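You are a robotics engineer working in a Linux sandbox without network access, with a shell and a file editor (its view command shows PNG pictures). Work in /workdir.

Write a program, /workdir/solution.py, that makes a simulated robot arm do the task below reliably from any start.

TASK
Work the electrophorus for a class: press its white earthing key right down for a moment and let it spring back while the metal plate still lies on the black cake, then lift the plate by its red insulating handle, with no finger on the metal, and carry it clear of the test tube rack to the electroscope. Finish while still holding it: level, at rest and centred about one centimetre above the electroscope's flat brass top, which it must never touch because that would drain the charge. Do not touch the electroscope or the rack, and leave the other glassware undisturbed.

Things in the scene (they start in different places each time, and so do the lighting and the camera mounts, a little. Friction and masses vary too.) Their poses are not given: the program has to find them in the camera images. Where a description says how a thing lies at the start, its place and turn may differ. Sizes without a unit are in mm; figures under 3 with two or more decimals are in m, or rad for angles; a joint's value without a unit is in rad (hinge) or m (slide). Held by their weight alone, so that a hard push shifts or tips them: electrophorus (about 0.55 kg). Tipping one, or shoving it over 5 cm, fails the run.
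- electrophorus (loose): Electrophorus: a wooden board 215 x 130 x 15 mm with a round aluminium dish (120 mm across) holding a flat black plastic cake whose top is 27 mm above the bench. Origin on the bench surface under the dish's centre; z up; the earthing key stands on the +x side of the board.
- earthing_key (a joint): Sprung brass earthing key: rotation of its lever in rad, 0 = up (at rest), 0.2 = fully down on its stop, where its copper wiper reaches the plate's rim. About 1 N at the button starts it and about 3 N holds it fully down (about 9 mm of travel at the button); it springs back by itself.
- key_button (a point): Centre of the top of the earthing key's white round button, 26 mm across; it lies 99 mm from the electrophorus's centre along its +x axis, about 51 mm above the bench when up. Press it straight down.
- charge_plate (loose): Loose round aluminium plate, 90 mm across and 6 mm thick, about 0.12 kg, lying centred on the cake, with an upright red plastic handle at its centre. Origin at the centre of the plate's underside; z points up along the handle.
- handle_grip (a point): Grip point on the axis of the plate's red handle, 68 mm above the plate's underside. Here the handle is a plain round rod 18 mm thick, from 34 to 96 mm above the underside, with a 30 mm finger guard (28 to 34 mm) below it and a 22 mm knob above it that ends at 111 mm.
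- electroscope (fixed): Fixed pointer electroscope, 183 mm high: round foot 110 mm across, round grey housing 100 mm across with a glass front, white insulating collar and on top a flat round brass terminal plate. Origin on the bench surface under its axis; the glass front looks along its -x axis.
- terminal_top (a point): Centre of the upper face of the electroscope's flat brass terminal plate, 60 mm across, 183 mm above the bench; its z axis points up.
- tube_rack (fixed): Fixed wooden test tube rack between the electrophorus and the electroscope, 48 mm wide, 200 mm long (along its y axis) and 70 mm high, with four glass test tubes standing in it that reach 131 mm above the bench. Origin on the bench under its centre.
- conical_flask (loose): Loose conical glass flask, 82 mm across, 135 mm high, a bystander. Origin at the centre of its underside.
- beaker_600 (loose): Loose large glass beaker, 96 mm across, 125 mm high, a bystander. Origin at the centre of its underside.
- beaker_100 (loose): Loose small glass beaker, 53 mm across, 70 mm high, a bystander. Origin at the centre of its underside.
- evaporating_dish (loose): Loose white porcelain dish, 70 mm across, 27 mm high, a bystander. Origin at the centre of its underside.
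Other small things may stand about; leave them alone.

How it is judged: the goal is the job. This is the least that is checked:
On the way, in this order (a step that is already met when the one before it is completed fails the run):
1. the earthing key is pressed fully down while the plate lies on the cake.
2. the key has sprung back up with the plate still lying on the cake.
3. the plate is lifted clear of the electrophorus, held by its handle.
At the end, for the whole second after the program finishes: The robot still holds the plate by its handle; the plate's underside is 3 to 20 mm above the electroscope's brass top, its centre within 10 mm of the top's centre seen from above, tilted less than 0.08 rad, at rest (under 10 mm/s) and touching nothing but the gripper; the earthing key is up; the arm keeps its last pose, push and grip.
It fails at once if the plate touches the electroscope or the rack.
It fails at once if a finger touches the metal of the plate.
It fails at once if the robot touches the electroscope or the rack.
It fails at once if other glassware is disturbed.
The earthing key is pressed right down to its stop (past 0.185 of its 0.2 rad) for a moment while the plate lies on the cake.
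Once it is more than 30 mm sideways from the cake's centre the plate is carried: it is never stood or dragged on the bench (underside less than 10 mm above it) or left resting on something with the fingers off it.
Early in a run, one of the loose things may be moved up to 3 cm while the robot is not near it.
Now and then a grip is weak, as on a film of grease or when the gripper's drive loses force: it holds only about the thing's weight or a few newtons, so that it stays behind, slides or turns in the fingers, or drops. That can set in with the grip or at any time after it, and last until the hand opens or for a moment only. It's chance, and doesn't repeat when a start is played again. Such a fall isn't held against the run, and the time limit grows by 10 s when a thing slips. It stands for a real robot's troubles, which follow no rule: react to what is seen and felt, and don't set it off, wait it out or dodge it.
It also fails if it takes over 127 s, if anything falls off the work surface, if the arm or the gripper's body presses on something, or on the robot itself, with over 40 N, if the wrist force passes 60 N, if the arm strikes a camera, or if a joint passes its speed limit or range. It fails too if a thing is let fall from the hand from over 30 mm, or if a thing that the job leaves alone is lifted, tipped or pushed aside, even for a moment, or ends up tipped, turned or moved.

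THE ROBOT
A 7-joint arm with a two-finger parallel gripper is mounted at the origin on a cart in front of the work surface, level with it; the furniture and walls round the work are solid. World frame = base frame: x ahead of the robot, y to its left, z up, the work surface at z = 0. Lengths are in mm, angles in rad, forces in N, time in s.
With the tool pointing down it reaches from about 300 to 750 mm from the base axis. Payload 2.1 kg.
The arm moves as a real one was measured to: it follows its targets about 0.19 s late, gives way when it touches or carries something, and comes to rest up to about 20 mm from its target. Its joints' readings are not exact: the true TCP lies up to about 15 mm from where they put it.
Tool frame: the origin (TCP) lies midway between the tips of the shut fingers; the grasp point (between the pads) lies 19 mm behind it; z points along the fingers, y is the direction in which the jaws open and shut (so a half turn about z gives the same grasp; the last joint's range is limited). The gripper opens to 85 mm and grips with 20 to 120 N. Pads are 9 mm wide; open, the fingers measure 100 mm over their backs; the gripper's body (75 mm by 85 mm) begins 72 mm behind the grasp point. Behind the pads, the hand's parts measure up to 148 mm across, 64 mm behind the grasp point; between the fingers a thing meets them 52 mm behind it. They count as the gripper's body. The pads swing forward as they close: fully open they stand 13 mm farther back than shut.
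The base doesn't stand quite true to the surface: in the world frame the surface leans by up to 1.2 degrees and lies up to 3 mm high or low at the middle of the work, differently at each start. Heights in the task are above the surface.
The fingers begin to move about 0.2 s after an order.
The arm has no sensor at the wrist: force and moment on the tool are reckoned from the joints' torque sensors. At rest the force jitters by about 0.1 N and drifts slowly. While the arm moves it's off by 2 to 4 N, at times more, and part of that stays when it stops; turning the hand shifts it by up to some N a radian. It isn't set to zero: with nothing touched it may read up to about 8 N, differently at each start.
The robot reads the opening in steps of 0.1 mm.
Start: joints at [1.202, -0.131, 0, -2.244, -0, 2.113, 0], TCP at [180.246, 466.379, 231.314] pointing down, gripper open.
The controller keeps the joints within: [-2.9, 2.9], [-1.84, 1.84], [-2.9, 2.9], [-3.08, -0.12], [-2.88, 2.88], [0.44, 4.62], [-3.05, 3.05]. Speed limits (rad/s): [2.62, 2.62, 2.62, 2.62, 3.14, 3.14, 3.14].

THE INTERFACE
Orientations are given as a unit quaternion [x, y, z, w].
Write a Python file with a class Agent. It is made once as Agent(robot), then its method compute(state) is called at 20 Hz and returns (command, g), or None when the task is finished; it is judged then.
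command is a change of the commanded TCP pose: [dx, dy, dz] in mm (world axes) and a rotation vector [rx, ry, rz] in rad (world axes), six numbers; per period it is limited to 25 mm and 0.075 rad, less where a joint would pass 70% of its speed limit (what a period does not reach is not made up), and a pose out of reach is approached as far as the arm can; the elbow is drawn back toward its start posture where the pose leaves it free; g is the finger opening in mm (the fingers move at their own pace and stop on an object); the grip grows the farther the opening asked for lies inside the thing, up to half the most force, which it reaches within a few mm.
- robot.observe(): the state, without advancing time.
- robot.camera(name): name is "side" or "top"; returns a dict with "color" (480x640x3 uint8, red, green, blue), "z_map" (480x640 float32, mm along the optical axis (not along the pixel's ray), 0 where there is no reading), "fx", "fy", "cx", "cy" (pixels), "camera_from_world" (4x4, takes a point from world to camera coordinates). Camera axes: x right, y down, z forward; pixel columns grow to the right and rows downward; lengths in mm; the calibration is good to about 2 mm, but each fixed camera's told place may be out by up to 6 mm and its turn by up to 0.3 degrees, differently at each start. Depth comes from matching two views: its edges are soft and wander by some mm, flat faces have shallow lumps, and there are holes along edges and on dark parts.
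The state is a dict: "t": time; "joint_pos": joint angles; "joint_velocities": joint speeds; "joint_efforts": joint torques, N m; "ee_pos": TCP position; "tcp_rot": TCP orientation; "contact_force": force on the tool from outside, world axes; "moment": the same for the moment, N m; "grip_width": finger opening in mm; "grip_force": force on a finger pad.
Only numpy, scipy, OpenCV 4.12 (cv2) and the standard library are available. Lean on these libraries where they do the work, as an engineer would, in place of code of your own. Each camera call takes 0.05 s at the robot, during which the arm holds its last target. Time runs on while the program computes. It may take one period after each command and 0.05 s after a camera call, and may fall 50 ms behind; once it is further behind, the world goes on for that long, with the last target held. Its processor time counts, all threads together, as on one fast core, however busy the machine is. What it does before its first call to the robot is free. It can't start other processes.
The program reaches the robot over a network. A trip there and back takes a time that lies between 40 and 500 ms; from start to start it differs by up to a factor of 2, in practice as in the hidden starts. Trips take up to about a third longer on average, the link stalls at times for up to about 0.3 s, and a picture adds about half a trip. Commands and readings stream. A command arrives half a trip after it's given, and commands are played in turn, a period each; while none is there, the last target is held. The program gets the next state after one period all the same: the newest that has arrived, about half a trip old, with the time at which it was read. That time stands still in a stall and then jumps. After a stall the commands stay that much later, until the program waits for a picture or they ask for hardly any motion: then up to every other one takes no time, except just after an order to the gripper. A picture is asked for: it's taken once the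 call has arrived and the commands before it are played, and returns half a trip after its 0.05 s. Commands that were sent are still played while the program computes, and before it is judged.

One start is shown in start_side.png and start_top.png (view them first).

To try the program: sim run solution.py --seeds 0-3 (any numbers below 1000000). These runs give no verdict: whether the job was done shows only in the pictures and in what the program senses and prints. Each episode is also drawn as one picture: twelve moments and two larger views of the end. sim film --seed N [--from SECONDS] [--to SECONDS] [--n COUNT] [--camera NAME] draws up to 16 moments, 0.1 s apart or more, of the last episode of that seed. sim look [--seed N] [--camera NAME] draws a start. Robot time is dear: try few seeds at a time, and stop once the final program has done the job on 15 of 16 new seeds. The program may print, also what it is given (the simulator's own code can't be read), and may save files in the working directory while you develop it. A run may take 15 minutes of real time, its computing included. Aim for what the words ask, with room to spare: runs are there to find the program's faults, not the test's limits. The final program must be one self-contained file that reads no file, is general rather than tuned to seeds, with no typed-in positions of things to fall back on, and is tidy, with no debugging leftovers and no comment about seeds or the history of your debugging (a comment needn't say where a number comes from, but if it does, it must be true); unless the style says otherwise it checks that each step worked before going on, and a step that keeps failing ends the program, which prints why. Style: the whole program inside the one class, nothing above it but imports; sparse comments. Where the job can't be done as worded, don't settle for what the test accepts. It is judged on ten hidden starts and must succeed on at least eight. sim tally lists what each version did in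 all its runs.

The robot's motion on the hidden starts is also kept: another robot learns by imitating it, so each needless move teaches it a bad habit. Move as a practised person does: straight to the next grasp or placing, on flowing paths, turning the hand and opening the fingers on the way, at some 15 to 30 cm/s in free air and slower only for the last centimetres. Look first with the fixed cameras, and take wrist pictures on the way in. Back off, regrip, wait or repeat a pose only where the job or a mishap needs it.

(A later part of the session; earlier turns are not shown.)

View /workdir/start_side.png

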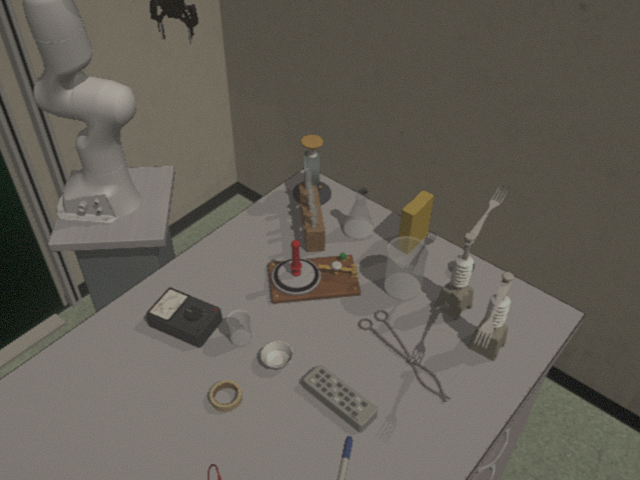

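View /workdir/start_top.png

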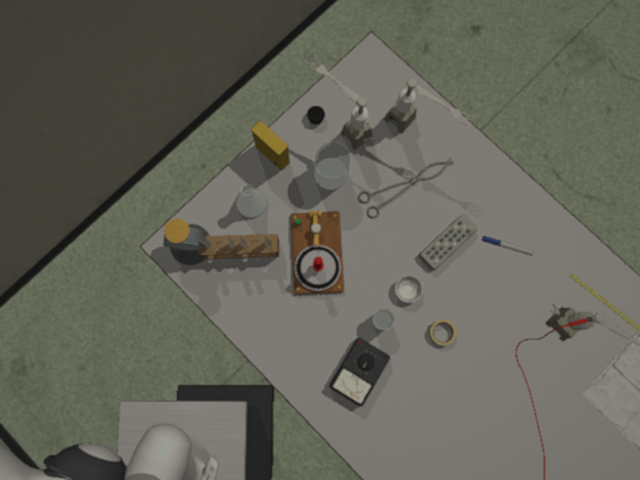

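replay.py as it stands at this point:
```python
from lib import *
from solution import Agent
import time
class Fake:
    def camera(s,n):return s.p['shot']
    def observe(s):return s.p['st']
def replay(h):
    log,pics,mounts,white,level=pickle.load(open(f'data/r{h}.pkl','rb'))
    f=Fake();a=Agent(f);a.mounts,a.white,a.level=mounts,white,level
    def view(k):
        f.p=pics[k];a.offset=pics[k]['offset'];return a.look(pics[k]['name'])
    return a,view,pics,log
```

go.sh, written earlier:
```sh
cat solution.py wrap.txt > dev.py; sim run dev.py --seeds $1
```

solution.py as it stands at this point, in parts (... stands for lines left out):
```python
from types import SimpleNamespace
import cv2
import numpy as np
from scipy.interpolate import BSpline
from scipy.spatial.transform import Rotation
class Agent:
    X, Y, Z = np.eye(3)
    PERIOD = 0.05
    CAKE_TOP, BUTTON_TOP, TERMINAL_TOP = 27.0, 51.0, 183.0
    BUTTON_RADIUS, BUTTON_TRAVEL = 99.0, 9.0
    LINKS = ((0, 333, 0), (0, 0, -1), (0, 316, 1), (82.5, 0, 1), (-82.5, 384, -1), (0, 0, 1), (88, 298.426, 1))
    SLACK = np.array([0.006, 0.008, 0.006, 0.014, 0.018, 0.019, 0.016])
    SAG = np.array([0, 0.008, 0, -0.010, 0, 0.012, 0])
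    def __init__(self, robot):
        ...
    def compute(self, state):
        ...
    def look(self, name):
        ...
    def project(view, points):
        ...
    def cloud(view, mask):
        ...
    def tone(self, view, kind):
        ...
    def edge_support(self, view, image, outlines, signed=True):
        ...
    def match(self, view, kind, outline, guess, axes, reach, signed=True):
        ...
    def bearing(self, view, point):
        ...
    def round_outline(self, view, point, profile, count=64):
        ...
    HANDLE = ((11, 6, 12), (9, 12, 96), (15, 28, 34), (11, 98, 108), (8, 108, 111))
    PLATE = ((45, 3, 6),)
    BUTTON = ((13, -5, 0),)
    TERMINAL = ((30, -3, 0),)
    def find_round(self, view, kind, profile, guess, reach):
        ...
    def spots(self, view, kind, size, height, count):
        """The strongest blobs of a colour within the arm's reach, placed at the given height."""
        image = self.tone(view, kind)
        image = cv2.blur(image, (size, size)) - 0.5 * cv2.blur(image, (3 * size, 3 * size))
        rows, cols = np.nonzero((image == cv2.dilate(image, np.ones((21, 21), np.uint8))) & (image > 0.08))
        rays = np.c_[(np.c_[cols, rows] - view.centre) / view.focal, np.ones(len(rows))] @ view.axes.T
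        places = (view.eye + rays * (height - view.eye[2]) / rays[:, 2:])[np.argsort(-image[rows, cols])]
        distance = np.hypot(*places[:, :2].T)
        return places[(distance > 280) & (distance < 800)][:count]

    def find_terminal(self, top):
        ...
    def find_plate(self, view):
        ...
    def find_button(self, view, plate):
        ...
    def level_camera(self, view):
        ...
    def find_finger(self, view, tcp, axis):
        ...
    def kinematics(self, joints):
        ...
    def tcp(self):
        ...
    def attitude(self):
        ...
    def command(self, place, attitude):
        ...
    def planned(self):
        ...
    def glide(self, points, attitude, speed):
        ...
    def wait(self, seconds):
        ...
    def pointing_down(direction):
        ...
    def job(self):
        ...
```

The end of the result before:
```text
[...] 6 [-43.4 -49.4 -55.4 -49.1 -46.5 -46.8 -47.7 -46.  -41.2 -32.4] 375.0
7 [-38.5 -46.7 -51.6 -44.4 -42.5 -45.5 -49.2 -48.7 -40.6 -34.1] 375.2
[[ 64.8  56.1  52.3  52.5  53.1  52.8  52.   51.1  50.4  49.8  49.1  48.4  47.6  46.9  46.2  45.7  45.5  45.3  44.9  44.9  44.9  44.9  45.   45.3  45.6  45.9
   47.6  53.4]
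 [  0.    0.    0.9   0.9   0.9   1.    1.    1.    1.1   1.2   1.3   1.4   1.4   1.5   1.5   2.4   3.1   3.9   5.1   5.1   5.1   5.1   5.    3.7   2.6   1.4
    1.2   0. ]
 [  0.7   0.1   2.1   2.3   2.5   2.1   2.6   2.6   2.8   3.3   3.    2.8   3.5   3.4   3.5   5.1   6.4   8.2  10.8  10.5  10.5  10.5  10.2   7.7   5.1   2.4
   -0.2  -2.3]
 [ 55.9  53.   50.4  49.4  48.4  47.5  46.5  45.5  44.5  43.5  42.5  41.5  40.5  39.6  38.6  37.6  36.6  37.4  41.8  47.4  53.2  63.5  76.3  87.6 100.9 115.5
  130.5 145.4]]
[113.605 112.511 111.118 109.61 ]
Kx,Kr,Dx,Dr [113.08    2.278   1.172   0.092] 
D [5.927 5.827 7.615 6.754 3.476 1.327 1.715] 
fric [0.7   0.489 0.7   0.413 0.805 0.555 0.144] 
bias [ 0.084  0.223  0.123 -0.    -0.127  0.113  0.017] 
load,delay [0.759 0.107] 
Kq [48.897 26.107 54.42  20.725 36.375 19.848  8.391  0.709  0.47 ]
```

```bash
cd /workdir; cp solution.py old1.py; cat > solution.py <<'E'
from types import SimpleNamespace

import cv2
import numpy as np
from scipy.interpolate import BSpline
from scipy.spatial.transform import Rotation


class Agent:
    """Earths the electrophorus and holds its plate over the electroscope. Places are in mm, in a bench-level frame."""

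    X, Y, Z = np.eye(3)
    PERIOD = 0.05

    # Round things, as stacks of (radius, bottom, top).
    HANDLE = ((10, 6, 12), (8, 12, 28), (14.5, 28, 34), (8.5, 34, 96), (11, 98, 108), (8, 108, 111))
    PLATE = ((45, 3, 6),)
    BUTTON = ((13, -5, 0),)
    TERMINAL = ((30, -2, 0),)
    CAKE_TOP, BUTTON_TOP, TERMINAL_TOP = 27.0, 51.0, 183.0
    BUTTON_DISTANCE, BUTTON_TRAVEL = 99.0, 9.0
    TIP_HEIGHT = 54.0  # fingertips above the plate's underside when gripping
    GAP = 11.0
    OPEN = 46.0

    # The arm: its links, and a model of its springs and joint friction fitted to logged moves.
    LINKS = ((0, 333, 0), (0, 0, -1), (0, 316, 1), (82.5, 0, 1), (-82.5, 384, -1), (0, 0, 1), (88, 298.426, 1))
    START = (1.202, -0.131, 0, -2.244, 0, 2.113, 0)
    JOINT_SPRING = np.diag([196, 104, 218, 83, 146, 79, 34])
    TOOL_SPRING = np.diag([4.5e-4] * 3 + [9.1] * 3)
    FRICTION = np.array([2.8, 1.96, 2.8, 1.65, 3.2, 2.2, 0.58])
    BIAS = np.array([0.34, 0.89, 0.49, 0, -0.51, 0.45, 0.07])
    HAND_LOAD, PLATE_LOAD = 3.0, 2.2

    def __init__(self, robot):
        self.robot = robot
        self.mounts, self.white = {}, {}
        self.level, self.offset = Rotation.identity(), np.zeros(3)
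        self.joints = np.array(self.START)
        self.sent = self.kinematics(self.joints)[:2]
        self.lead, self.trim = np.zeros(7), np.zeros(6)
        self.load, self.opening = 0.0, 85.0
        self.steps = self.job()

    def compute(self, state):
        self.state = state
        try:
            return next(self.steps, None)
        except RuntimeError as reason:
            print("Stopped:", reason)
            return None

    # The job

    def job(self):
        self.survey()
        yield from self.earth()
        for _ in range(4):
            yield from self.grip()
            if (yield from self.carry()) and (yield from self.present()):
                print("Done: the plate is held over the electroscope.")
                return
            yield from self.wait(1)
            self.look("top"), self.look("side")
            break
        raise RuntimeError("the plate keeps slipping")

    def survey(self):
        top, side = self.look("top"), self.look("side")
        self.level = Rotation.from_rotvec((self.level_camera(top) + self.level_camera(side)) / 2)
        self.terminal = self.find_terminal(top)
        seen, support = self.find_round(side, "brass", self.TERMINAL, self.terminal, 36)
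        if support < 0.4:
            raise RuntimeError("the side camera does not see the electroscope's brass top")
        side.eye += self.terminal - seen
        self.side = side
        self.plate = self.find_plate(top)
        self.button = self.find_button(top)
        self.offset = (self.terminal - seen) / 2 - self.level.apply(self.plate * [1, 1, 0]) * self.Z

    def earth(self):
        Z = self.Z
        attitude = self.facing_camera(self.button)
        over = self.button + 190 * Z
        halfway = (self.tcp() + over) / 2 * [1.15, 1.15, 0] + (self.TERMINAL_TOP + 80) * Z
        self.opening = 0.0
        yield from self.glide([halfway, over, self.button + 50 * Z], attitude, 300)
        side, = yield from self.pause_for("side")
        self.locate_hand(side, 34)
        self.range_hand(side)
        old = self.button  #DBG
        self.plate = self.find_plate(side)
        self.button = self.find_button(side)
        print("button moved", self.button - old)  #DBG

        stop = self.button + self.key_stroke()
        for step in self.glide([self.button + 30 * Z, self.button + 10 * Z, self.button, stop], attitude, 150, creep=15):
            self.load = -3 * np.clip((self.BUTTON_TOP - self.planned()[0][2]) / self.BUTTON_TRAVEL, 0, 1)
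            yield step
        for force in (8, 12, 16, 20):
            for self.load in np.linspace(self.load, -force, 5):
                yield self.command(stop, attitude)
            side = self.look("side")
            print("press", force, self.tcp() - stop, 2 * self.state["grip_force"], self.key_depth(side))  #DBG
            # The two pads share the push, and the key's spring alone gives 3 N.
            if 2 * self.state["grip_force"] > 4.5 and self.key_depth(side) > 0.6:
                ray, _ = self.bearing(side, stop)
                self.offset += ray * (stop[2] - self.tcp()[2]) / ray[2]
                print("on button", self.tcp() - stop)  #DBG
                self.load = 0.0
                return
        raise RuntimeError("the earthing key does not go down to its stop")

    def grip(self):
        Z = self.Z
        attitude = self.facing_camera(self.plate)
        over = self.plate + 150 * Z
        rise = np.r_[self.planned()[0][:2], over[2]]
        for step in self.glide([rise, over, self.plate + 100 * Z, self.plate + self.TIP_HEIGHT * Z], attitude, 190):
            if self.planned()[0][2] > self.BUTTON_TOP + 40:
                self.opening = self.OPEN
            yield step
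        side, = yield from self.pause_for("side")
        old = self.plate  #DBG
        self.plate = self.find_round(side, "grey", self.PLATE, self.plate, 10)[0]
        self.button += self.plate - old
        print("plate moved", self.plate - old, "key", self.key_depth(side))  #DBG
        if self.key_depth(side) > 0.5:
            raise RuntimeError("the earthing key has not sprung back")
        self.locate_hand(side, 6)
        goal = self.plate + self.TIP_HEIGHT * Z
        print("grip err", self.tcp() - goal)  #DBG
        if np.any(np.abs(attitude.inv().apply(goal - self.tcp())) > [2, 4, 4]):
            yield from self.glide([goal], attitude, 50)
        for self.opening in np.linspace(self.OPEN, 8, 10):
            yield from self.wait(self.PERIOD)
        for step in self.wait(1.5):
            if self.state["grip_force"] > 40:
                break
            yield step
        self.width = self.state["grip_width"]
        print("gripped", self.state["t"], self.width, self.state["grip_force"], self.tcp() - goal)  #DBG
        self.load = self.PLATE_LOAD

    def carry(self):
        Z = self.Z
        tip = self.TIP_HEIGHT * Z
        # With the jaws turned this way the top camera sees the plate's rim past the hand.
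        attitude = Rotation.from_rotvec(0.65 * Z) * self.facing_camera(self.terminal)
        rise = np.r_[self.plate[:2], self.TERMINAL_TOP + 45]
        path = np.array([self.plate + 30 * Z, rise, self.terminal + 55 * Z, self.terminal + 30 * Z]) + tip
        for step in self.glide(path, attitude, 250):
            if self.state["grip_width"] < 10:
                return False
            yield step
        return True

    def present(self):
        goal = self.terminal + self.GAP * self.Z
        for _ in range(5):
            top, side = yield from self.pause_for("top", "side")
            if self.state["grip_width"] < 10:
                return False
            plate, normal = self.find_held_plate(top, side)
            error, lean = goal - plate, np.cross(normal, self.Z)
            print("held", self.state["t"], plate - self.terminal, lean * 100, "in hand", plate - self.tcp(), self.state["grip_width"], self.state["grip_force"])  #DBG
            if np.hypot(*error[:2]) < 4 and abs(error[2]) < 3 and np.linalg.norm(lean) < 0.045:
                return True
            turn = Rotation.from_rotvec(lean)
            yield from self.glide([goal + turn.apply(self.tcp() - plate)], turn * self.attitude(), 50)
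        raise RuntimeError("the plate does not settle over the electroscope")

    def key_stroke(self):
        inward = (self.plate - self.button) * [1, 1, 0] / self.BUTTON_DISTANCE
        return 3.5 * inward - self.BUTTON_TRAVEL * self.Z

    def facing_camera(self, place):
        """Hand down, jaws along the side camera's line of sight, so that it sees the narrow pads' error best."""
        _, right = self.bearing(self.side, place)
        return Rotation.from_euler("xz", [np.pi, np.arctan2(right[1], right[0])])

    # Motion

    def kinematics(self, joints):
        frame, axes, origins = np.eye(4), [], []
        for (a, d, s), angle in zip(self.LINKS, joints):
            c, ct, st = 1 - abs(s), np.cos(angle), np.sin(angle)
            frame = frame @ [[ct, -st, 0, a], [st * c, ct * c, -s, -s * d], [st * s, ct * s, c, c * d], [0, 0, 0, 1]]
            axes.append(frame[:3, 2])
            origins.append(frame[:3, 3])
        jacobian = np.c_[np.cross(axes, frame[:3, 3] - origins), axes].T
        return frame[:3, 3], Rotation.from_matrix(frame[:3, :3]), jacobian

    def tcp(self):
        return self.level.apply(self.state["ee_pos"]) + self.offset

    def attitude(self):
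        return self.level * Rotation.from_quat(self.state["tcp_rot"])

    def planned(self):
        place, attitude, _ = self.kinematics(self.joints)
        return self.level.apply(place) + self.offset, self.level * attitude

    @staticmethod
    def difference(to, start):
        return np.r_[to[0] - start[0], (to[1] * start[1].inv()).as_rotvec()]

    def give(self, jacobian):
        """How far the target has to lead the hand to overcome friction and load."""
        torque = self.FRICTION * self.lead - self.BIAS + (self.HAND_LOAD + self.load) * jacobian[2] / 1000
        return jacobian @ np.linalg.solve(self.JOINT_SPRING + jacobian.T @ self.TOOL_SPRING @ jacobian, torque)

    def command(self, place, attitude):
        pose = self.level.inv().apply(place - self.offset), self.level.inv() * attitude
        *last, jacobian = self.kinematics(self.joints)
        inverse = np.linalg.pinv(jacobian)
        elbow_return = -0.045 * self.joints[2] * (np.eye(7) - inverse @ jacobian)[2]
        change = inverse @ self.difference(pose, last) + elbow_return
        self.joints += change
        self.lead = np.clip(self.lead + np.clip(800 * change, -0.5, 0.5), -1, 1)
        extra = self.give(jacobian) + self.trim
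        target = pose[0] + extra[:3], Rotation.from_rotvec(extra[3:]) * pose[1]
        step, self.sent = self.difference(target, self.sent), target
        return step, float(self.opening)

    def glide(self, points, attitude, speed, creep=2.0):
        """Sweep along a spline to the last point, turning on the way, and slowly for the last `creep` mm."""
        start, first = self.planned()
        points = np.vstack([start, points])
        order = min(2, len(points) - 1)
        curve = BSpline(np.r_[[0] * order, np.linspace(0, 1, len(points) - order + 1), [1] * order], points, order)
        grid = np.linspace(0, 1, 300)
        arc = np.r_[0, np.cumsum(np.linalg.norm(np.diff(curve(grid), axis=0), axis=1))]
        turn = (attitude * first.inv()).as_rotvec()
        left, paces = max(arc[-1], 300 * np.linalg.norm(turn), 1), [0.0]
        while left > 0:
            paces.append(min(paces[-1] + 600 * self.PERIOD, speed, np.sqrt(30 ** 2 + 800 * max(left - creep, 0))))
            left -= paces[-1] * self.PERIOD
        paces = np.convolve(paces[1:], np.ones(5))
        for share in np.cumsum(paces) / paces.sum():
            yield self.command(curve(np.interp(share * arc[-1], arc, grid)), Rotation.from_rotvec(share * turn) * first)

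    def wait(self, seconds):
        pose = self.planned()
        for _ in range(round(seconds / self.PERIOD)):
            yield self.command(*pose)

    def pause_for(self, *cameras):
        """Take pictures with the arm at rest, and plan on from where it has really stopped."""
        yield from self.wait(0.2)
        views = [self.look(name) for name in cameras]
        print("track", self.state["t"], self.tcp() - self.planned()[0])  #DBG
        self.joints = np.array(self.state["joint_pos"])
        *pose, jacobian = self.kinematics(self.joints)
        self.trim = self.difference(self.sent, pose) - self.give(jacobian)
        return views

    # Finding things

    def level_camera(self, view):
        """Re-seat a camera so that the bench it sees is the plane z = 0; returns the turn that took."""
        mask = np.zeros(view.depth.shape, bool)
        mask[::4, ::4] = view.depth[::4, ::4] > 0
        points = self.cloud(view, mask)
        design, plane = np.c_[points[:, :2], np.ones(len(points))], np.zeros(3)
        for band in (35, 15, 8, 7, 7):
            bench = (np.abs(points[:, 2] - design @ plane) < band) & (np.hypot(*points[:, :2].T) > 300)
            plane = np.linalg.lstsq(design[bench], points[bench, 2], rcond=None)[0]
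        self.white[view.name] = np.median(view.rgb[mask][bench], axis=0)
        lean = np.cross([-plane[0], -plane[1], 1], self.Z)
        turn = Rotation.from_rotvec(lean).as_matrix()
        view.axes[:] = turn @ view.axes
        view.eye[:] = turn @ (view.eye - plane[2] * self.Z)
        return lean

    def find_terminal(self, top):
        for spot in self.spots(top, "brass", 17, self.TERMINAL_TOP):
            terminal, support = self.find_round(top, "brass", self.TERMINAL, spot, 10)
            pixel = self.project(top, terminal).astype(int).tolist()
            heights = self.cloud(top, cv2.circle(np.zeros(top.depth.shape, np.uint8), pixel, 8, 1, -1) > 0)[:, 2]
            if support > 0.5 and len(heights) and abs(np.median(heights) - self.TERMINAL_TOP) < 25:
                return terminal
        raise RuntimeError("the top camera does not see the electroscope's brass top")

    def find_plate(self, view):
        for spot in self.spots(view, "red", 7, self.CAKE_TOP + 60):
            reach = 12 if view.name == "top" else (16, 70)
            handle, red = self.find_round(view, "red", self.HANDLE, spot - 60 * self.Z, reach)
            plate, rim = self.find_round(view, "grey", self.PLATE, handle, 6)
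            print("plate", view.name, plate, handle - plate, red, rim)  #DBG
            if red > 0.3 and rim > 0.4:
                return plate
        raise RuntimeError("the plate is not to be seen on the cake")

    def find_button(self, view):
        turn, radius = np.meshgrid(np.arange(0, 2 * np.pi, 0.03), self.BUTTON_DISTANCE + np.arange(-9, 10, 3))
        places = np.c_[(radius * np.cos(turn)).ravel(), (radius * np.sin(turn)).ravel()] @ [self.X, self.Y]
        places += np.r_[self.plate[:2], self.BUTTON_TOP]
        outline = self.round_outline(view, self.plate, self.BUTTON)[::3]
        best = self.edge_support(view, "white", places[:, None] + outline).argmax()
        button, support = self.find_round(view, "white", self.BUTTON, places[best], 4)
        print("button", button, np.hypot(*(button - self.plate)[:2]), support)  #DBG
        if support < 0.45:
            raise RuntimeError("the earthing key's button is not to be seen")
        return button

    def key_depth(self, side):
        """Where the button is seen on its stroke: 0 up, 1 down."""
        shares = np.arange(-0.5, 1.5, 0.05)
        places = self.button + shares[:, None] * self.key_stroke()
        outline = self.round_outline(side, self.button, self.BUTTON)
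        return shares[self.edge_support(side, "white", places[:, None] + outline).argmax()]

    def locate_hand(self, side, reach):
        """Correct the TCP across the line of sight, from the outline of the nearer black finger."""
        tcp, (across, jaws, axis) = self.tcp(), self.attitude().as_matrix().T
        ray, right = self.bearing(side, tcp)
        half = [(x, 0) for x in (0.8, 2.4, 4, 5.6)] + [(6.5, z) for z in range(1, 21, 3)] + [(9, 21), (11, 21.5)]
        half += [(13, z) for z in range(24, 48, 6)] + [(15, 55), (15.5, 65), (16, 75)]
        outline = np.r_[np.array(half)[::-1] * [-1, 1], half] @ [across, -axis]
        outline += (11 + self.state["grip_width"] / 2) * jaws - (23.3 + 0.04 * self.state["grip_width"]) * axis
        seen, support = self.match(side, "black", outline, tcp, (right, np.cross(right, ray)), reach)
        print("finger", seen - tcp, support)  #DBG
        if support < 0.4:
            raise RuntimeError("the side camera does not see the fingers")
        self.offset += seen - tcp

    def range_hand(self, side):
        """Correct the TCP along the line of sight, from the depth of the wrist's barrel and end cap."""
        tcp, up = self.tcp(), self.attitude().apply(-self.Z)
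        ray, right = self.bearing(side, tcp)
        away = np.cross(up, right)
        distance = (tcp + 320 * up - side.eye) @ side.axes[:, 2]
        x, y, z = np.array([right, away, up]) @ (self.cloud(side, np.abs(side.depth - distance) < 120) - tcp).T
        barrel = y[(np.abs(x) < 15) & (np.abs(y + 47) < 40) & (np.abs(z - 290) < 40)]
        cap = z[(np.abs(x) < 15) & (np.abs(y) < 20) & (np.abs(z - 374) < 40)]
        if min(len(barrel), len(cap)) < 20:
            raise RuntimeError("the side camera does not see the wrist")
        print("range", np.median(barrel) + 47.4, np.median(cap) - 374, len(barrel), len(cap))  #DBG
        self.offset += ray * (ray @ ((np.median(barrel) + 47.4) * away + (np.median(cap) - 374) * up))

    def find_held_plate(self, top, side):
        """The handle's foot in the side view gives a ray; the rim in the top view gives the place along it."""
        _, jaws, axis = self.attitude().as_matrix().T
        plate = self.tcp() + self.TIP_HEIGHT * axis
        ray, right = self.bearing(side, plate)
        up = np.cross(right, ray)
        foot = self.round_outline(side, plate, self.HANDLE[:3])
        plate, red = self.match(side, "red", foot[6:-6], plate, (right, self.Z), (24, 30))
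        p0 = plate  #DBG
        circle = self.circle(np.linspace(0, 2 * np.pi, 64)) * 45 + 5 * self.Z
        swings = np.arange(-0.3, 0.301, 0.01)
        for _ in range(2):
            turns = Rotation.from_rotvec(np.cross(self.Z, -axis) + swings[:, None] * jaws).as_matrix()
            sup = self.edge_support(side, "any", plate + circle @ turns.transpose(0, 2, 1))
            turn = turns[sup.argmax()]
            plate, rim = self.match(side, "any", circle @ turn.T, plate, (right, up), 2)
        p1 = plate  #DBG
        arc = self.circle(np.arctan2(plate[1], plate[0]) - np.pi / 2 + np.linspace(-1, 1, 32)) * 45 + 5 * self.Z
        found, edge = self.match(top, "any", arc @ turn.T, plate, (ray, right), (20, 2))
        print("  foot", red, "rim", rim, p1 - p0, "swing", swings[sup.argmax()].round(2), "top", edge, found - p1)  #DBG
        return plate + ray * (ray @ (found - plate)), turn[:, 2]

    # Pictures

    def look(self, name):
        shot = self.robot.camera(name)
        self.state = self.robot.observe()
        mount = self.mounts.setdefault(name, np.linalg.inv(shot["camera_from_world"]))
        return SimpleNamespace(
            name=name, rgb=shot["color"].astype(np.float32), depth=shot["z_map"], tones={},
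            axes=mount[:3, :3], eye=mount[:3, 3],
            focal=np.array([shot["fx"], shot["fy"]]), centre=np.array([shot["cx"], shot["cy"]]))

    @staticmethod
    def project(view, points):
        local = (points - view.eye) @ view.axes
        return local[..., :2] / local[..., 2:] * view.focal + view.centre

    @staticmethod
    def rays(view, mask):
        rows, cols = np.nonzero(mask)
        return np.c_[(np.c_[cols, rows] - view.centre) / view.focal, np.ones(len(rows))] @ view.axes.T

    def cloud(self, view, mask):
        mask = mask & (view.depth > 0)
        return view.eye + self.rays(view, mask) * view.depth[mask][:, None]

    def bearing(self, view, point):
        ray = (point - view.eye) / np.linalg.norm(point - view.eye)
        right = np.cross(ray, self.Z)
        return ray, right / np.linalg.norm(right)

    def tone(self, view, kind):
        """The picture, balanced on the bench's colour, as a channel in which the given colour is bright."""
        if not view.tones:
            rgb = view.rgb / self.white[view.name]
            r, g, b = cv2.split(rgb)
            view.tones = {"any": rgb, "red": (r - g) / (r + g + 0.1), "brass": (r + g) / 2 - b,
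                          "white": b, "grey": g, "black": -np.tanh(2 * r)}
        return view.tones[kind]

    def spots(self, view, kind, size, height):
        """The strongest blobs of a colour within the arm's reach, placed at the given height."""
        image = self.tone(view, kind)
        image = cv2.blur(image, (size, size)) - 0.5 * cv2.blur(image, (3 * size, 3 * size))
        peaks = (image == cv2.dilate(image, np.ones((21, 21), np.uint8))) & (image > 0.08)
        rays = self.rays(view, peaks)[np.argsort(-image[peaks])]
        places = view.eye + rays * (height - view.eye[2]) / rays[:, 2:]
        distance = np.hypot(*places[:, :2].T)
        return places[(distance > 280) & (distance < 800)][:4]

    @staticmethod
    def circle(angles):
        return np.c_[np.cos(angles), np.sin(angles), np.zeros(len(angles))]

    def round_outline(self, view, place, profile):
        """Silhouette of an upright round thing, relative to its origin, starting from the top."""
        ray, right = self.bearing(view, place)
        plane = np.array([right, np.cross(ray, right)])
        ring = self.circle(np.linspace(0, 2 * np.pi, 48))
        canvas = np.zeros((960, 960), np.uint8)
        for radius, *ends in profile:
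            points = np.vstack([radius * ring + z * self.Z for z in ends])
            flat = points @ plane.T / (1 + points @ ray / np.linalg.norm(place - view.eye))[:, None]
            cv2.fillConvexPoly(canvas, cv2.convexHull(np.rint(flat * 4 + 480).astype(np.int32)), 1)
        edge = max(cv2.findContours(canvas, cv2.RETR_EXTERNAL, cv2.CHAIN_APPROX_NONE)[0], key=len)[:, 0]
        return (edge[np.arange(64) * len(edge) // 64] - 480) / 4 @ plane

    def edge_support(self, view, kind, outlines):
        """For each outline, how much of it lies on an edge of the given colour, up to 1."""
        pixels = self.project(view, outlines).astype(np.float32)
        middle = pixels[len(pixels) // 2]
        outward = np.gradient(middle, axis=0)[:, ::-1] * np.float32([1, -1])
        outward *= np.sign(np.sum(outward * (middle - middle.mean(0)))) / np.linalg.norm(outward, axis=1, keepdims=True)
        inner, outer = (cv2.remap(self.tone(view, kind), pixels + d * outward, None, cv2.INTER_CUBIC) for d in (-0.8, 0.8))
        step = np.linalg.norm(inner - outer, axis=-1) if kind == "any" else inner - outer
        return np.mean(step / (np.abs(step) + 0.15), axis=-1)

    def match(self, view, kind, outline, place, axes, reach):
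        """Slide an outline along two axes, coarsely and then finely, to where the picture supports it best."""
        for spans, step in ((np.broadcast_to(reach, 2), 2.0), ((2, 2), 0.25)):
            a, b = np.meshgrid(*(np.arange(-span, span + 0.01, step) for span in spans))
            places = place + np.c_[a.ravel(), b.ravel()] @ axes
            support = self.edge_support(view, kind, places[:, None] + outline)
            place = places[support.argmax()]
        return place, support.max()

    def find_round(self, view, kind, profile, guess, reach):
        return self.match(view, kind, self.round_outline(view, guess, profile), guess, (self.X, self.Y), reach)
E
cat > t_held.py <<'E'
from replay import *
import sys
np.set_printoptions(precision=2)
for h in sys.argv[1:]:
    a,view,pics,log=replay(h)
    T=a.find_terminal(view(0))
    for k,p in enumerate(pics):
        if k>2 and p['name']=='top' and p['st']['ee_pos'][1]>-200:
            t,s=view(k),view(k+1);t0=time.process_time();P,n=a.find_held_plate(t,s);print(h,k,P-T,P-a.tcp(),n*100,time.process_time()-t0)
E
python3 t_held.py 315344 323249
python3 - <<'E'
from replay import *
for h in(315344,323249):
    a,view,pics,log=replay(h)
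    for k in(0,3):
        t0=time.process_time();v=view(k);a.plate=a.find_plate(v);a.button=a.find_button(v)
    a.locate_hand(v,34);a.range_hand(v);print(time.process_time()-t0,[a.key_depth(view(k)) for k in(3,5,6)])
E
```

```text
  foot 0.588915 rim 0.49482703 [0.03 0.43 0.62] swing -0.05 top 0.70465803 [-0.89  6.03 -4.12]
315344 8 [-1.7   5.47 35.42] [  0.84   6.29 -49.24] [ 6.04  2.85 99.78] 0.044274229
  foot 0.59368175 rim 0.58877933 [-1.11 -1.8  -2.66] swing 0.12 top 0.7109103 [ 3.81  9.21 -6.59]
315344 10 [-3.21  6.25 15.91] [ -0.32   7.67 -55.  ] [-7.95 -7.08 99.43] 0.03544748899999983
  foot 0.649269 rim 0.624979 [-0.48  0.2   0.2 ] swing 0.04 top 0.6877015 [ 0.82  7.92 -6.05]
323249 8 [ 1.01  9.05 28.73] [  2.25   8.05 -52.84] [-1.27 -2.75 99.95] 0.02600338999999985
  foot 0.6532384 rim 0.62443614 [-0.25  0.03  0.  ] swing 0.02 top 0.67864966 [ 1.84  5.59 -4.42]
323249 10 [-0.31  7.37 18.3 ] [  1.55   5.66 -51.41] [ 0.27 -1.43 99.99] 0.025000836000000026
plate top [ 420.  -379.7   27. ] [-0.8  0.   0. ] 0.6673087 0.8163105
button [ 510.6 -418.3   51. ] 98.44201028613341 0.7827649
plate side [ 422.5 -381.4   27. ] [-0.8  1.5  0. ] 0.57692665 0.709885
button [ 512.3 -420.2   51. ] 97.85145917745388 0.660431
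finger [1.6 1.3 1.4] 0.7339097
range 6.205879725690991 -9.904704616638696 505 199
0.054396740999999915 [np.float64(-1.1102230246251565e-16), np.float64(1.0499999999999996), np.float64(-0.20000000000000007)]
plate top [ 426.2 -375.8   27. ] [-0.5  0.   0. ] 0.68584526 0.7968801
button [ 524.7 -391.1   51. ] 99.62191796146223 0.7710177
plate side [ 426.5 -374.3   27. ] [0.  0.2 0. ] 0.67819357 0.7274113
button [ 523.9 -389.9   51. ] 98.67312895599848 0.6586367
finger [-0.1  4.3  3.9] 0.7124878
range 3.661470815233109 -7.591692669168651 465 244
0.05367655199999999 [np.float64(-1.1102230246251565e-16), np.float64(1.0499999999999996), np.float64(-1.1102230246251565e-16)]
```

```bash
cd /workdir; cat > t_held.py <<'E'
from replay import *
import sys
np.set_printoptions(precision=2)
ims=[]
for h in sys.argv[1:]:
    a,view,pics,log=replay(h);Z=a.Z
    T=a.find_terminal(view(0))
    for k,p in enumerate(pics):
        if k>2 and p['name']=='top' and p['st']['ee_pos'][1]>-200:
            t,s=view(k),view(k+1);P,n=a.find_held_plate(t,s)
            C=a.cloud(t,t.depth>0)-a.tcp();cap=np.median(C[(np.hypot(*C[:,:2].T)<20)&(C[:,2]>330),2])-374
            C=a.cloud(s,s.depth>0)-P;r=np.hypot(*C[:,:2].T);pz=np.median(C[(r<38)&(abs(C[:,0])>18)&(abs(C[:,2])<30),2])-6
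            print(h,k,P-T,P-a.tcp(),n*100,'cap dz',cap.round(1),'side depth dz',pz.round(1))
            col=[]
            for v in(t,s):
                c=a.project(v,P+15*Z);S=8;M=np.array([[S,0,240-S*c[0]],[0,S,240-S*c[1]]])
                im=cv2.warpAffine(v.rgb[...,::-1]*1.4,M,(480,480),flags=2).clip(0,255).astype('u1')
                for o,cl in((P+a.circle(np.arange(0,6.28,.2))*45+5*Z,(0,255,0)),(P+a.round_outline(v,P,a.HANDLE),(255,255,0)),(T+a.circle(np.arange(0,6.28,.2))*30,(255,0,0))):
                    for u in a.project(v,o):cv2.circle(im,tuple(np.rint((u-c)*S+240).astype(int).tolist()),1,cl,-1)
                col.append(im)
            ims.append(np.vstack(col))
ims=ims[-8:];ims+=[ims[0]*0]*(-len(ims)%4)
cv2.imwrite('b.png',np.vstack([np.hstack(ims[i:i+4]) for i in range(0,len(ims),4)]))
E
python3 t_held.py 315344 323249; sim film --seed 1 --camera x 2>&1 | tail -2
```

View /workdir/b.png

```text
  foot 0.588915 rim 0.49482703 [0.03 0.43 0.62] swing -0.05 top 0.70465803 [-0.89  6.03 -4.12]
315344 8 [-1.7   5.47 35.42] [  0.84   6.29 -49.24] [ 6.04  2.85 99.78] cap dz 3.5 side depth dz -4.3
  foot 0.59368175 rim 0.58877933 [-1.11 -1.8  -2.66] swing 0.12 top 0.7109103 [ 3.81  9.21 -6.59]
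315344 10 [-3.21  6.25 15.91] [ -0.32   7.67 -55.  ] [-7.95 -7.08 99.43] cap dz 8.2 side depth dz -1.9
  foot 0.649269 rim 0.624979 [-0.48  0.2   0.2 ] swing 0.04 top 0.6877015 [ 0.82  7.92 -6.05]
323249 8 [ 1.01  9.05 28.73] [  2.25   8.05 -52.84] [-1.27 -2.75 99.95] cap dz 6.7 side depth dz -2.9
  foot 0.6532384 rim 0.62443614 [-0.25  0.03  0.  ] swing 0.02 top 0.67864966 [ 1.84  5.59 -4.42]
323249 10 [-0.31  7.37 18.3 ] [  1.55   5.66 -51.41] [ 0.27 -1.43 99.99] cap dz 9.3 side depth dz -4.0
refused: cameras: side, top
```

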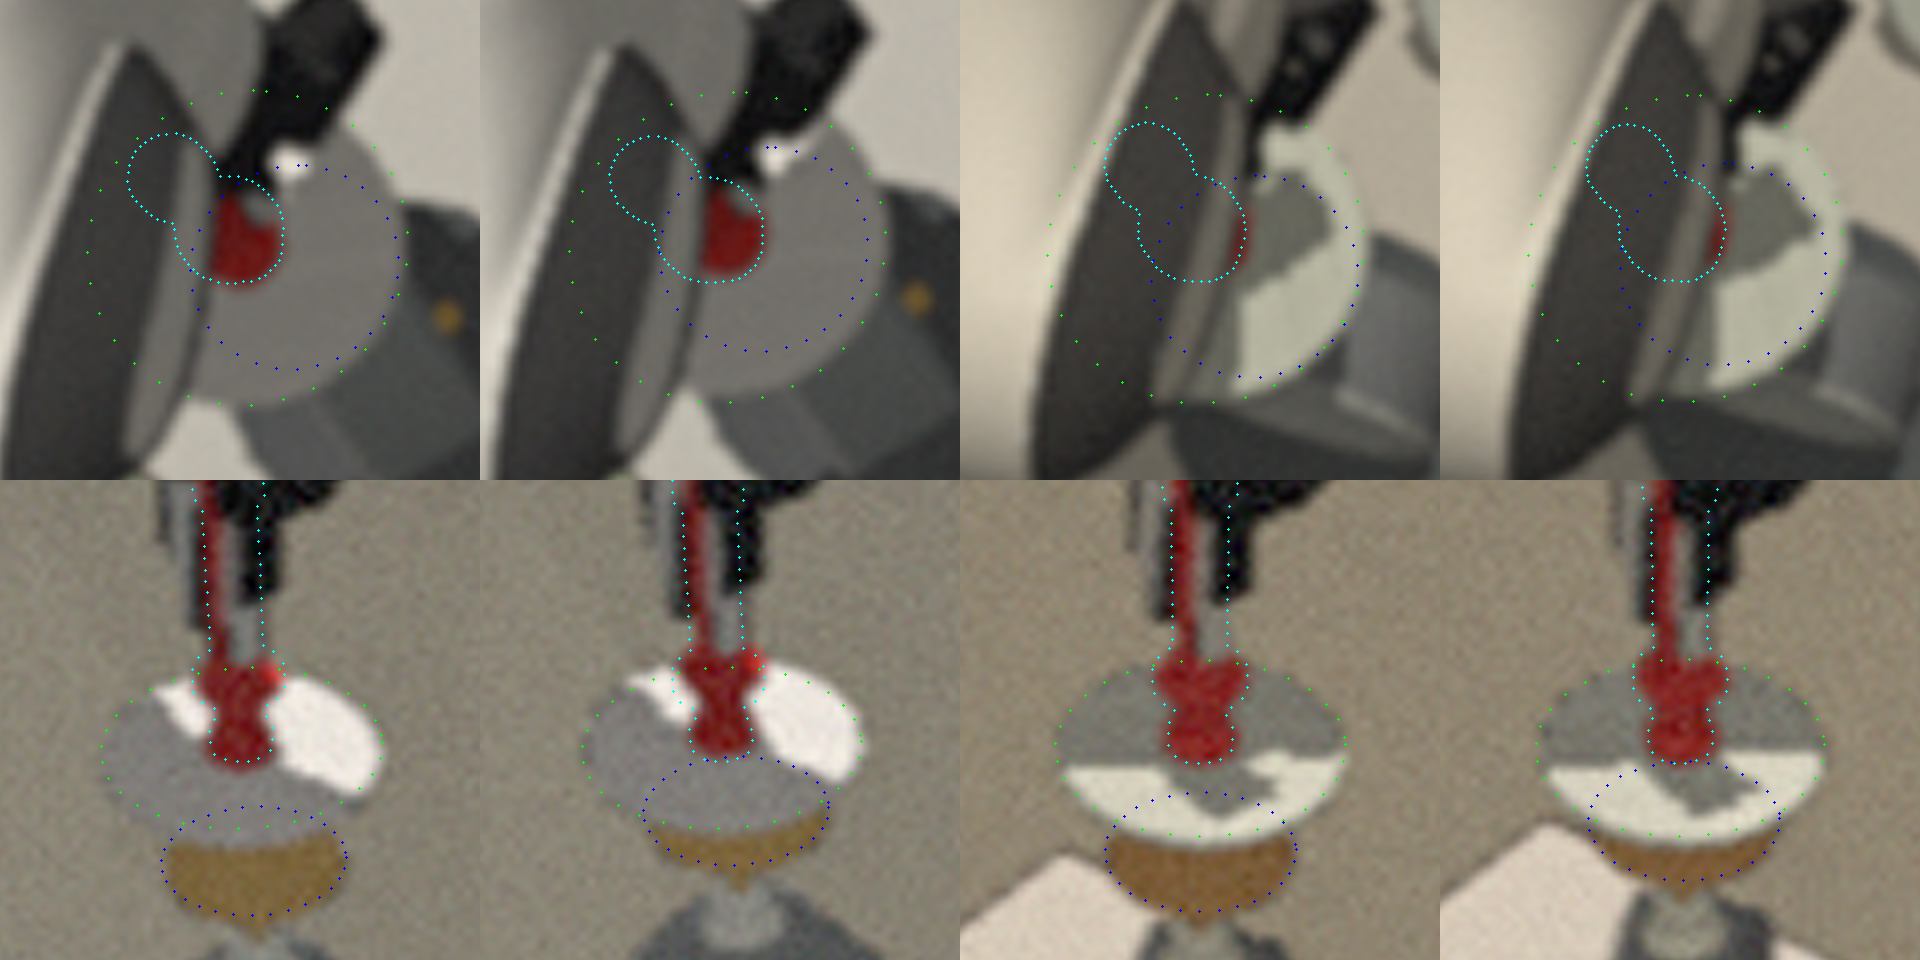

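```bash
cd /workdir; python3 - <<'E'
s=open('solution.py').read()
a=s.index("    def find_held_plate");b=s.index("    # Pictures")
s=s[:a]+'''    def find_held_plate(self, top, side):
        """Handle and rim in the side view give a ray and the tilt; the rim in the top view gives the place on the ray."""
        Z = self.Z
        _, jaws, axis = self.attitude().as_matrix().T
        plate = self.tcp() + self.TIP_HEIGHT * axis
        ray, right = self.bearing(side, plate)
        away = np.cross(Z, right)
        handle = self.round_outline(side, plate, self.HANDLE)
        handle -= np.outer(handle @ away, ray) / (ray @ away)
        handle = handle[handle[:, 2] < np.where(handle @ right < 0, 85, 40)]
        rim = 45 * self.circle(np.linspace(0, 2 * np.pi, 48))
        rim[:, 2] = 3 + 3 * np.tanh(rim @ away / 8)

        plate, red = self.match(side, "red", handle[handle[:, 2] < 40], plate, (right, Z), 30)
        p0 = plate  #DBG
        swing = 0.0
        for swings, shifts in ((np.arange(-8, 9) * 0.05, np.arange(-5, 6)), (np.arange(-5, 6) * 0.01, np.arange(-3, 4) / 3)):
            s, a, b = (grid.ravel() for grid in np.meshgrid(swing + swings, shifts, shifts))
            turns = Rotation.from_rotvec(np.cross(Z, -axis) + np.outer(s, jaws)).as_matrix()
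            places = plate + np.c_[a, b] @ [right, Z]
            best = sum(self.edge_support(side, kind, places[:, None] + outline @ turns.transpose(0, 2, 1))
                       for kind, outline in (("red", handle), ("any", rim))).argmax()
            plate, swing, turn = places[best], s[best], turns[best]

        arc = 45 * self.circle(np.arctan2(plate[1], plate[0]) - np.pi / 2 + np.linspace(-1, 1, 32)) + 2 * Z
        found, edge = self.match(top, "any", arc @ turn.T, plate, (ray, right), (20, 0))
        print("  foot", red, plate - p0, "swing", round(swing, 2), "top", edge, ray @ (found - plate), right @ (found - plate))  #DBG
        return plate + ray * (ray @ (found - plate)), turn[:, 2]

'''+s[b:]
open('solution.py','w').write(s)
E
python3 t_held.py 315344 323249 && sh go.sh 2-5
```

```text
  foot 0.58696884 [-0.67  0.04 -0.33] swing 0.03 top 0.7059426 10.0 1.500000000000015
315344 8 [-2.25  7.34 32.16] [  0.29   8.16 -52.5 ] [-0.53 -1.7  99.98] cap dz 3.5 side depth dz -1.3
  foot 0.5922468 [-0.67  0.04 -1.33] swing 0.02 top 0.7128559 8.000000000000002 1.7499999999999456
315344 10 [-2.94  5.23 19.75] [ -0.04   6.64 -51.16] [ 0.25 -1.4  99.99] cap dz 8.2 side depth dz -5.7
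  foot 0.6567032 [-0.99  0.1   0.67] swing 0.0 top 0.6878799 9.999999999999991 0.24999999999991854
323249 8 [ 0.49  8.95 29.7 ] [  1.73   7.96 -51.87] [ 2.   -0.45 99.98] cap dz 6.7 side depth dz -3.8
  foot 0.669162 [-0.66  0.07  0.  ] swing 0.01 top 0.6791377 7.499999999999989 1.7499999999999827
323249 10 [-0.45  7.58 18.9 ] [  1.41   5.87 -50.81] [ 1.09 -0.85 99.99] cap dz 9.3 side depth dz -4.6
seed 2: stopped at 1.21 s: the program stopped with an error, or used up its computing time (1.21 s)
  peaks (forces smoothed over 0.04 s; joint_speed as a share of its limit): {'wrist_N': 0.04, 'joint_speed': 0.0}
  printed:
    Traceback (most recent call last):
      File "/workdir/dev.py", line 477, in compute
        else: s.LOG.append(dict(st=st,p=s.sent[0],r=s.sent[1].as_quat(),q=s.joints.copy(),g=o[1],lead=s.lead.copy(),sag=s.sag.copy()))
                                                                                                                        ^^^^^
    AttributeError: 'Agent' object has no attribute 'sag'
    plate top [ 452.7  -305.52   27.  ] [-1.   -0.25  0.  ] 0.6594851 0.7863891
    button [ 544.88 -340.36   51.  ] 98.55114470668252 0.78965175
seed 3: stopped at 1.18 s: the program stopped with an error, or used up its computing time (1.18 s)
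  peaks (forces smoothed over 0.04 s; joint_speed as a share of its limit): {'wrist_N': 0.03, 'joint_speed': 0.0}
  printed:
    Traceback (most recent call last):
      File "/workdir/dev.py", line 477, in compute
        else: s.LOG.append(dict(st=st,p=s.sent[0],r=s.sent[1].as_quat(),q=s.joints.copy(),g=o[1],lead=s.lead.copy(),sag=s.sag.copy()))
                                                                                                                        ^^^^^
    AttributeError: 'Agent' object has no attribute 'sag'
    plate top [ 408.32 -321.99   27.  ] [-0.75  0.25  0.  ] 0.64756846 0.79742134
    button [ 507.79 -332.93   51.  ] 100.07399863461606 0.78204226
seed 4: stopped at 1.36 s: the program stopped with an error, or used up its computing time (1.36 s)
  peaks (forces smoothed over 0.04 s; joint_speed as a share of its limit): {'wrist_N': 0.03, 'joint_speed': 0.0}
  printed:
    Traceback (most recent call last):
      File "/workdir/dev.py", line 477, in compute
        else: s.LOG.append(dict(st=st,p=s.sent[0],r=s.sent[1].as_quat(),q=s.joints.copy(),g=o[1],lead=s.lead.copy(),sag=s.sag.copy()))
                                                                                                                        ^^^^^
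    AttributeError: 'Agent' object has no attribute 'sag'
    plate top [ 436.01 -323.14   27.  ] [-0.75  0.25  0.  ] 0.64692676 0.78598565
    button [ 527.69 -357.98   51.  ] 98.08359810694418 0.77818644
seed 5: stopped at 1.19 s: the program stopped with an error, or used up its computing time (1.19 s)
  peaks (forces smoothed over 0.04 s; joint_speed as a share of its limit): {'wrist_N': 0.04, 'joint_speed': 0.0}
  printed:
    Traceback (most recent call last):
      File "/workdir/dev.py", line 477, in compute
        else: s.LOG.append(dict(st=st,p=s.sent[0],r=s.sent[1].as_quat(),q=s.joints.copy(),g=o[1],lead=s.lead.copy(),sag=s.sag.copy()))
                                                                                                                        ^^^^^
    AttributeError: 'Agent' object has no attribute 'sag'
    plate top [ 462.08 -369.32   27.  ] [-0.75  0.25  0.  ] 0.6648344 0.7814593
    button [ 558.38 -390.23   51.  ] 98.53915716826647 0.7943428
4 run
```

```bash
cd /workdir; sed -i 's/,sag=s.sag.copy()//' wrap.txt; sh go.sh 2-5
```

```text
seed 2: ran (22.24 s, 0.07 s of it while the program computed)
  peaks (forces smoothed over 0.04 s; joint_speed as a share of its limit): {'wrist_N': 4.96, 'joint_speed': 0.3}
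  printed:
    plate top [ 452.7  -305.52   27.  ] [-1.   -0.25  0.  ] 0.6594851 0.7863891
    button [ 544.88 -340.36   51.  ] 98.55114470668252 0.78965175
    track 5.9083 [-1.66 -1.14 -1.71]
    finger [4.64 4.45 4.72] 0.7466504
    range 11.483739922681373 -14.350184506239373 483 192
    plate side [ 453.97 -305.65   27.  ] [0.25 2.   0.  ] 0.5232291 0.738817
    button [ 546.19 -339.96   51.  ] 98.4031023142182 0.69521886
    button moved [1.31 0.4  0.  ]
    press 8 [-1.34  2.32 -3.16] 1.8510150678356885 0.6999999999999997
    press 12 [-1.94  2.55 -4.84] 4.866559061024418 1.0499999999999996
    on button [-2.31 -1.94  0.  ]
    track 11.6583 [ 0.38  2.07 -2.91]
    plate moved [-0.25 -0.5   0.  ] key -0.15000000000000008
    finger [-2.    0.36  0.35] 0.7008433
    grip err [-1.37  2.92 -2.55]
    gripped 12.6583 16.236 58.290249894125594 [-0.48  2.09 -1.4 ]
    track 16.775 [ 1.49 -0.37  1.87]
      foot 0.6098506 [ 0.    0.   -0.67] swing -0.04 top 0.6510663 1.4999999999999967 -1.2499999999999947
    held 16.775 [-1.86  1.12 35.36] [ 2.19 -3.23  0.  ] in hand [ -3.35   1.49 -50.51] 16.236 58.523169866278266
    track 18.9417 [ 1.88 -1.81  3.52]
      foot 0.6081751 [ 0.33 -0.02  0.  ] swing -0.04 top 0.6610489 -1.0000000000000007 -0.9999999999999936
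    held 18.9417 [ 1.94 -3.81 15.93] [ 0.07  0.48 -0.  ] in hand [ -1.66   0.6  -49.13] 16.236 58.473308157916506
    track 20.7583 [-2.19  0.77 -2.43]
      foot 0.6381268 [0.   0.   0.33] swing -0.04 top 0.6871794 -1.0000000000000056 -0.9999999999999898
    held 20.7583 [-2.54  0.81  8.88] [-0.05 -0.44  0.  ] in hand [ -2.24   0.66 -48.81] 16.236 58.502018275081866
    Done: the plate is held over the electroscope.
    log 311795
seed 3: ran (22.57 s, 0.07 s of it while the program computed)
  peaks (forces smoothed over 0.04 s; joint_speed as a share of its limit): {'wrist_N': 6.89, 'joint_speed': 0.31}
  printed:
    plate top [ 408.32 -321.99   27.  ] [-0.75  0.25  0.  ] 0.64756846 0.79742134
    button [ 507.79 -332.93   51.  ] 100.07399863461606 0.78204226
    track 5.7667 [-1.63 -0.74 -2.2 ]
    finger [0.55 3.7  3.69] 0.6985356
    range 5.6820778026413095 -7.838542986470543 474 162
    plate side [ 407.8  -320.98   27.  ] [-0.25  1.    0.  ] 0.62877464 0.7008657
    button [ 506.42 -332.62   51.  ] 99.30852960893176 0.6319024
    button moved [-1.37  0.31  0.  ]
    press 8 [-1.2   2.26 -2.14] 1.486454558212813 0.7999999999999998
    press 12 [-2.05  2.46 -4.18] 2.4434404670319054 1.0499999999999996
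    press 16 [-2.18  2.47 -4.72] 6.405184978508878 1.1499999999999997
    on button [-2.53 -1.96  0.  ]
    track 12.3 [ 0.06  2.65 -2.56]
    plate moved [-0.25 -0.5   0.  ] key -0.15000000000000008
    finger [-1.51  0.52  0.53] 0.69097453
    grip err [-1.19  3.67 -2.04]
    gripped 13.2917 16.236 58.25253705612795 [-0.65  2.49 -1.06]
    track 17.3333 [ 1.08 -1.14  1.3 ]
      foot 0.6325026 [-0.33  0.03 -0.33] swing -0.02 top 0.47886246 1.0000000000000056 -0.250000000000024
    held 17.3333 [ 0.15 -0.26 31.39] [ 1.14 -1.57  0.  ] in hand [ -0.93   0.88 -53.91] 16.236 58.518974319235895
    track 19.3583 [ 0.75 -2.67  0.9 ]
      foot 0.63622314 [0. 0. 0.] swing -0.02 top 0.48900726 -1.2500000000000082 -0.7499999999999972
    held 19.3583 [ 0.62 -4.44 13.79] [-0.13 -0.05  0.  ] in hand [ -0.21  -0.28 -52.01] 16.236 58.50396877856838
    track 21.0917 [1.11 1.94 1.16]
      foot 0.6468112 [0. 0. 0.] swing -0.03 top 0.485191 2.2585500441146894e-15 1.5000000000000333
    held 21.0917 [ 0.55  3.11 10.68] [ 0.38 -0.69  0.  ] in hand [ -0.74   0.83 -53.49] 16.236 58.50245827364233
    Done: the plate is held over the electroscope.
    log 323369
seed 4: ran (23.18 s, 0.07 s of it while the program computed)
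  peaks (forces smoothed over 0.04 s; joint_speed as a share of its limit): {'wrist_N': 6.28, 'joint_speed': 0.31}
  printed:
    plate top [ 436.01 -323.14   27.  ] [-0.75  0.25  0.  ] 0.64692676 0.78598565
    button [ 527.69 -357.98   51.  ] 98.08359810694418 0.77818644
    track 6.1083 [-1.45 -1.28 -1.44]
    finger [-4.98  0.48  0.  ] 0.6685005
    range 12.724940016171253 -10.409588720439046 458 190
    plate side [ 436.31 -328.51   27.  ] [0.   0.25 0.  ] 0.55042243 0.66445243
    button [ 529.5  -363.85   51.  ] 99.66340193162358 0.5954349
    button moved [ 1.81 -5.87  0.  ]
    press 8 [-2.84  2.92 -2.88] 2.210258941829546 0.8499999999999996
    press 12 [-3.04  2.98 -3.63] 6.119358504129195 1.0999999999999996
    on button [-3.35 -0.25  0.  ]
    track 12.125 [ 0.71  2.16 -2.54]
    plate moved [ 0.5  -0.25  0.  ] key -0.10000000000000009
    finger [-1.24  1.28  1.21] 0.583512
    grip err [-1.03  3.69 -1.33]
    gripped 13.175 16.236 57.687980220913396 [-0.24  2.65 -0.16]
    track 17.3917 [ 1.12 -0.08  1.06]
      foot 0.5720345 [0.   0.   0.67] swing -0.03 top 0.69322336 4.249999999999995 1.2499999999999907
    held 17.3917 [-1.33  3.57 35.02] [ 1.69 -2.49  0.  ] in hand [ -2.45   3.64 -50.04] 16.236 57.91417083762781
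    track 19.7 [ 1.6  -2.62  3.59]
      foot 0.560797 [0. 0. 1.] swing -0.03 top 0.6947802 2.249999999999993 0.7499999999999539
    held 19.7 [ 2.09 -4.2  15.07] [-0.02  0.5   0.  ] in hand [ -0.71   2.9  -49.54] 16.236 58.066813491225275
    track 21.675 [-1.16  0.9  -1.09]
      foot 0.55093956 [ 1.   -0.08  1.  ] swing -0.02 top 0.69695497 3.4999999999999947 0.9999999999999823
    held 21.675 [-0.96  1.93  9.41] [-0.63  0.65  0.  ] in hand [ -0.76   3.92 -50.04] 16.236 58.024908756708555
    Done: the plate is held over the electroscope.
    log 300382
seed 5: ran (26.23 s, 0.07 s of it while the program computed)
  peaks (forces smoothed over 0.04 s; joint_speed as a share of its limit): {'wrist_N': 7.16, 'joint_speed': 0.31}
  printed:
    plate top [ 462.08 -369.32   27.  ] [-0.75  0.25  0.  ] 0.6648344 0.7814593
    button [ 558.38 -390.23   51.  ] 98.53915716826647 0.7943428
    track 6.0333 [-2.18 -0.99 -1.79]
    finger [-1.4   1.05  0.86] 0.7244286
    range 2.0621615189023217 -7.582097701563441 495 197
    plate side [ 462.86 -369.57   27.  ] [0.  1.5 0. ] 0.632463 0.7370013
    button [ 558.9  -390.48   51.  ] 98.2948662217541 0.6884525
    button moved [ 0.52 -0.25  0.  ]
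    press 8 [-2.05  1.6  -1.44] 4.377549886738734 0.8999999999999997
    press 12 [-2.17  1.63 -1.83] 6.9641115036392875 1.0499999999999996
    on button [-2.33 -0.03  0.  ]
    track 11.7167 [ 1.12  1.3  -2.09]
    plate moved [-0.25 -0.75  0.  ] key -0.10000000000000009
    finger [-0.74  0.91  0.86] 0.6463741
    grip err [ 0.62  2.96 -1.23]
    gripped 12.725 16.236 58.120462622746345 [ 1.62  2.08 -0.06]
    track 16.6083 [1.4  0.2  1.69]
      foot 0.6616531 [-1.33  0.1   0.33] swing -0.07 top 0.72043884 5.500000000000007 -5.825946638510082e-14
    held 16.6083 [-3.75  5.1  31.32] [ 3.82 -5.68  0.  ] in hand [ -5.16   4.9  -54.37] 16.236 58.38623695854924
    track 18.7 [ 1.16 -2.51  3.33]
      foot 0.65369934 [ 0.33 -0.03  0.  ] swing -0.06 top 0.74380654 0.5000000000000001 -0.750000000000056
    held 18.7 [ 2.   -6.64 16.53] [-0.57  1.24  0.  ] in hand [ -1.23   2.84 -52.15] 16.236 58.45120400649202
    track 20.5417 [-1.63  2.63 -2.51]
      foot 0.6452351 [-0.66  0.05  0.  ] swing -0.07 top 0.7617246 4.000000000000008 1.750000000000057
    held 20.5417 [-2.9   5.64  6.61] [ 0.35 -1.19  0.  ] in hand [ -3.15   5.55 -54.02] 16.236 58.43500192007579
    track 22.3333 [ 2.34 -2.94  2.1 ]
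      foot 0.6439304 [ 0.66 -0.05  0.67] swing -0.04 top 0.73567516 0.7500000000000107 -0.49999999999995837
    held 22.3333 [ 3.56 -5.75 15.26] [-1.44  3.1   0.  ] in hand [ -1.28   2.94 -51.88] 16.236 58.42458849632989
    track 24.175 [-1.91  3.19 -0.2 ]
      foot 0.66001934 [-0.33  0.02  0.33] swing -0.05 top 0.7444811 4.500000000000006 0.7500000000000556
    held 24.175 [-2.15  6.35  8.87] [ 0.26 -1.08  0.  ] in hand [ -3.13   5.35 -53.78] 16.236 58.41891928107809
    Stopped: the plate does not settle over the electroscope
    log 313362
seed 2 drawn, picture: /workdir/pics/film_19_2.png
seed 3 drawn, picture: /workdir/pics/film_19_3.png
seed 4 drawn, picture: /workdir/pics/film_19_4.png
seed 5 drawn, picture: /workdir/pics/film_19_5.png
4 run
```

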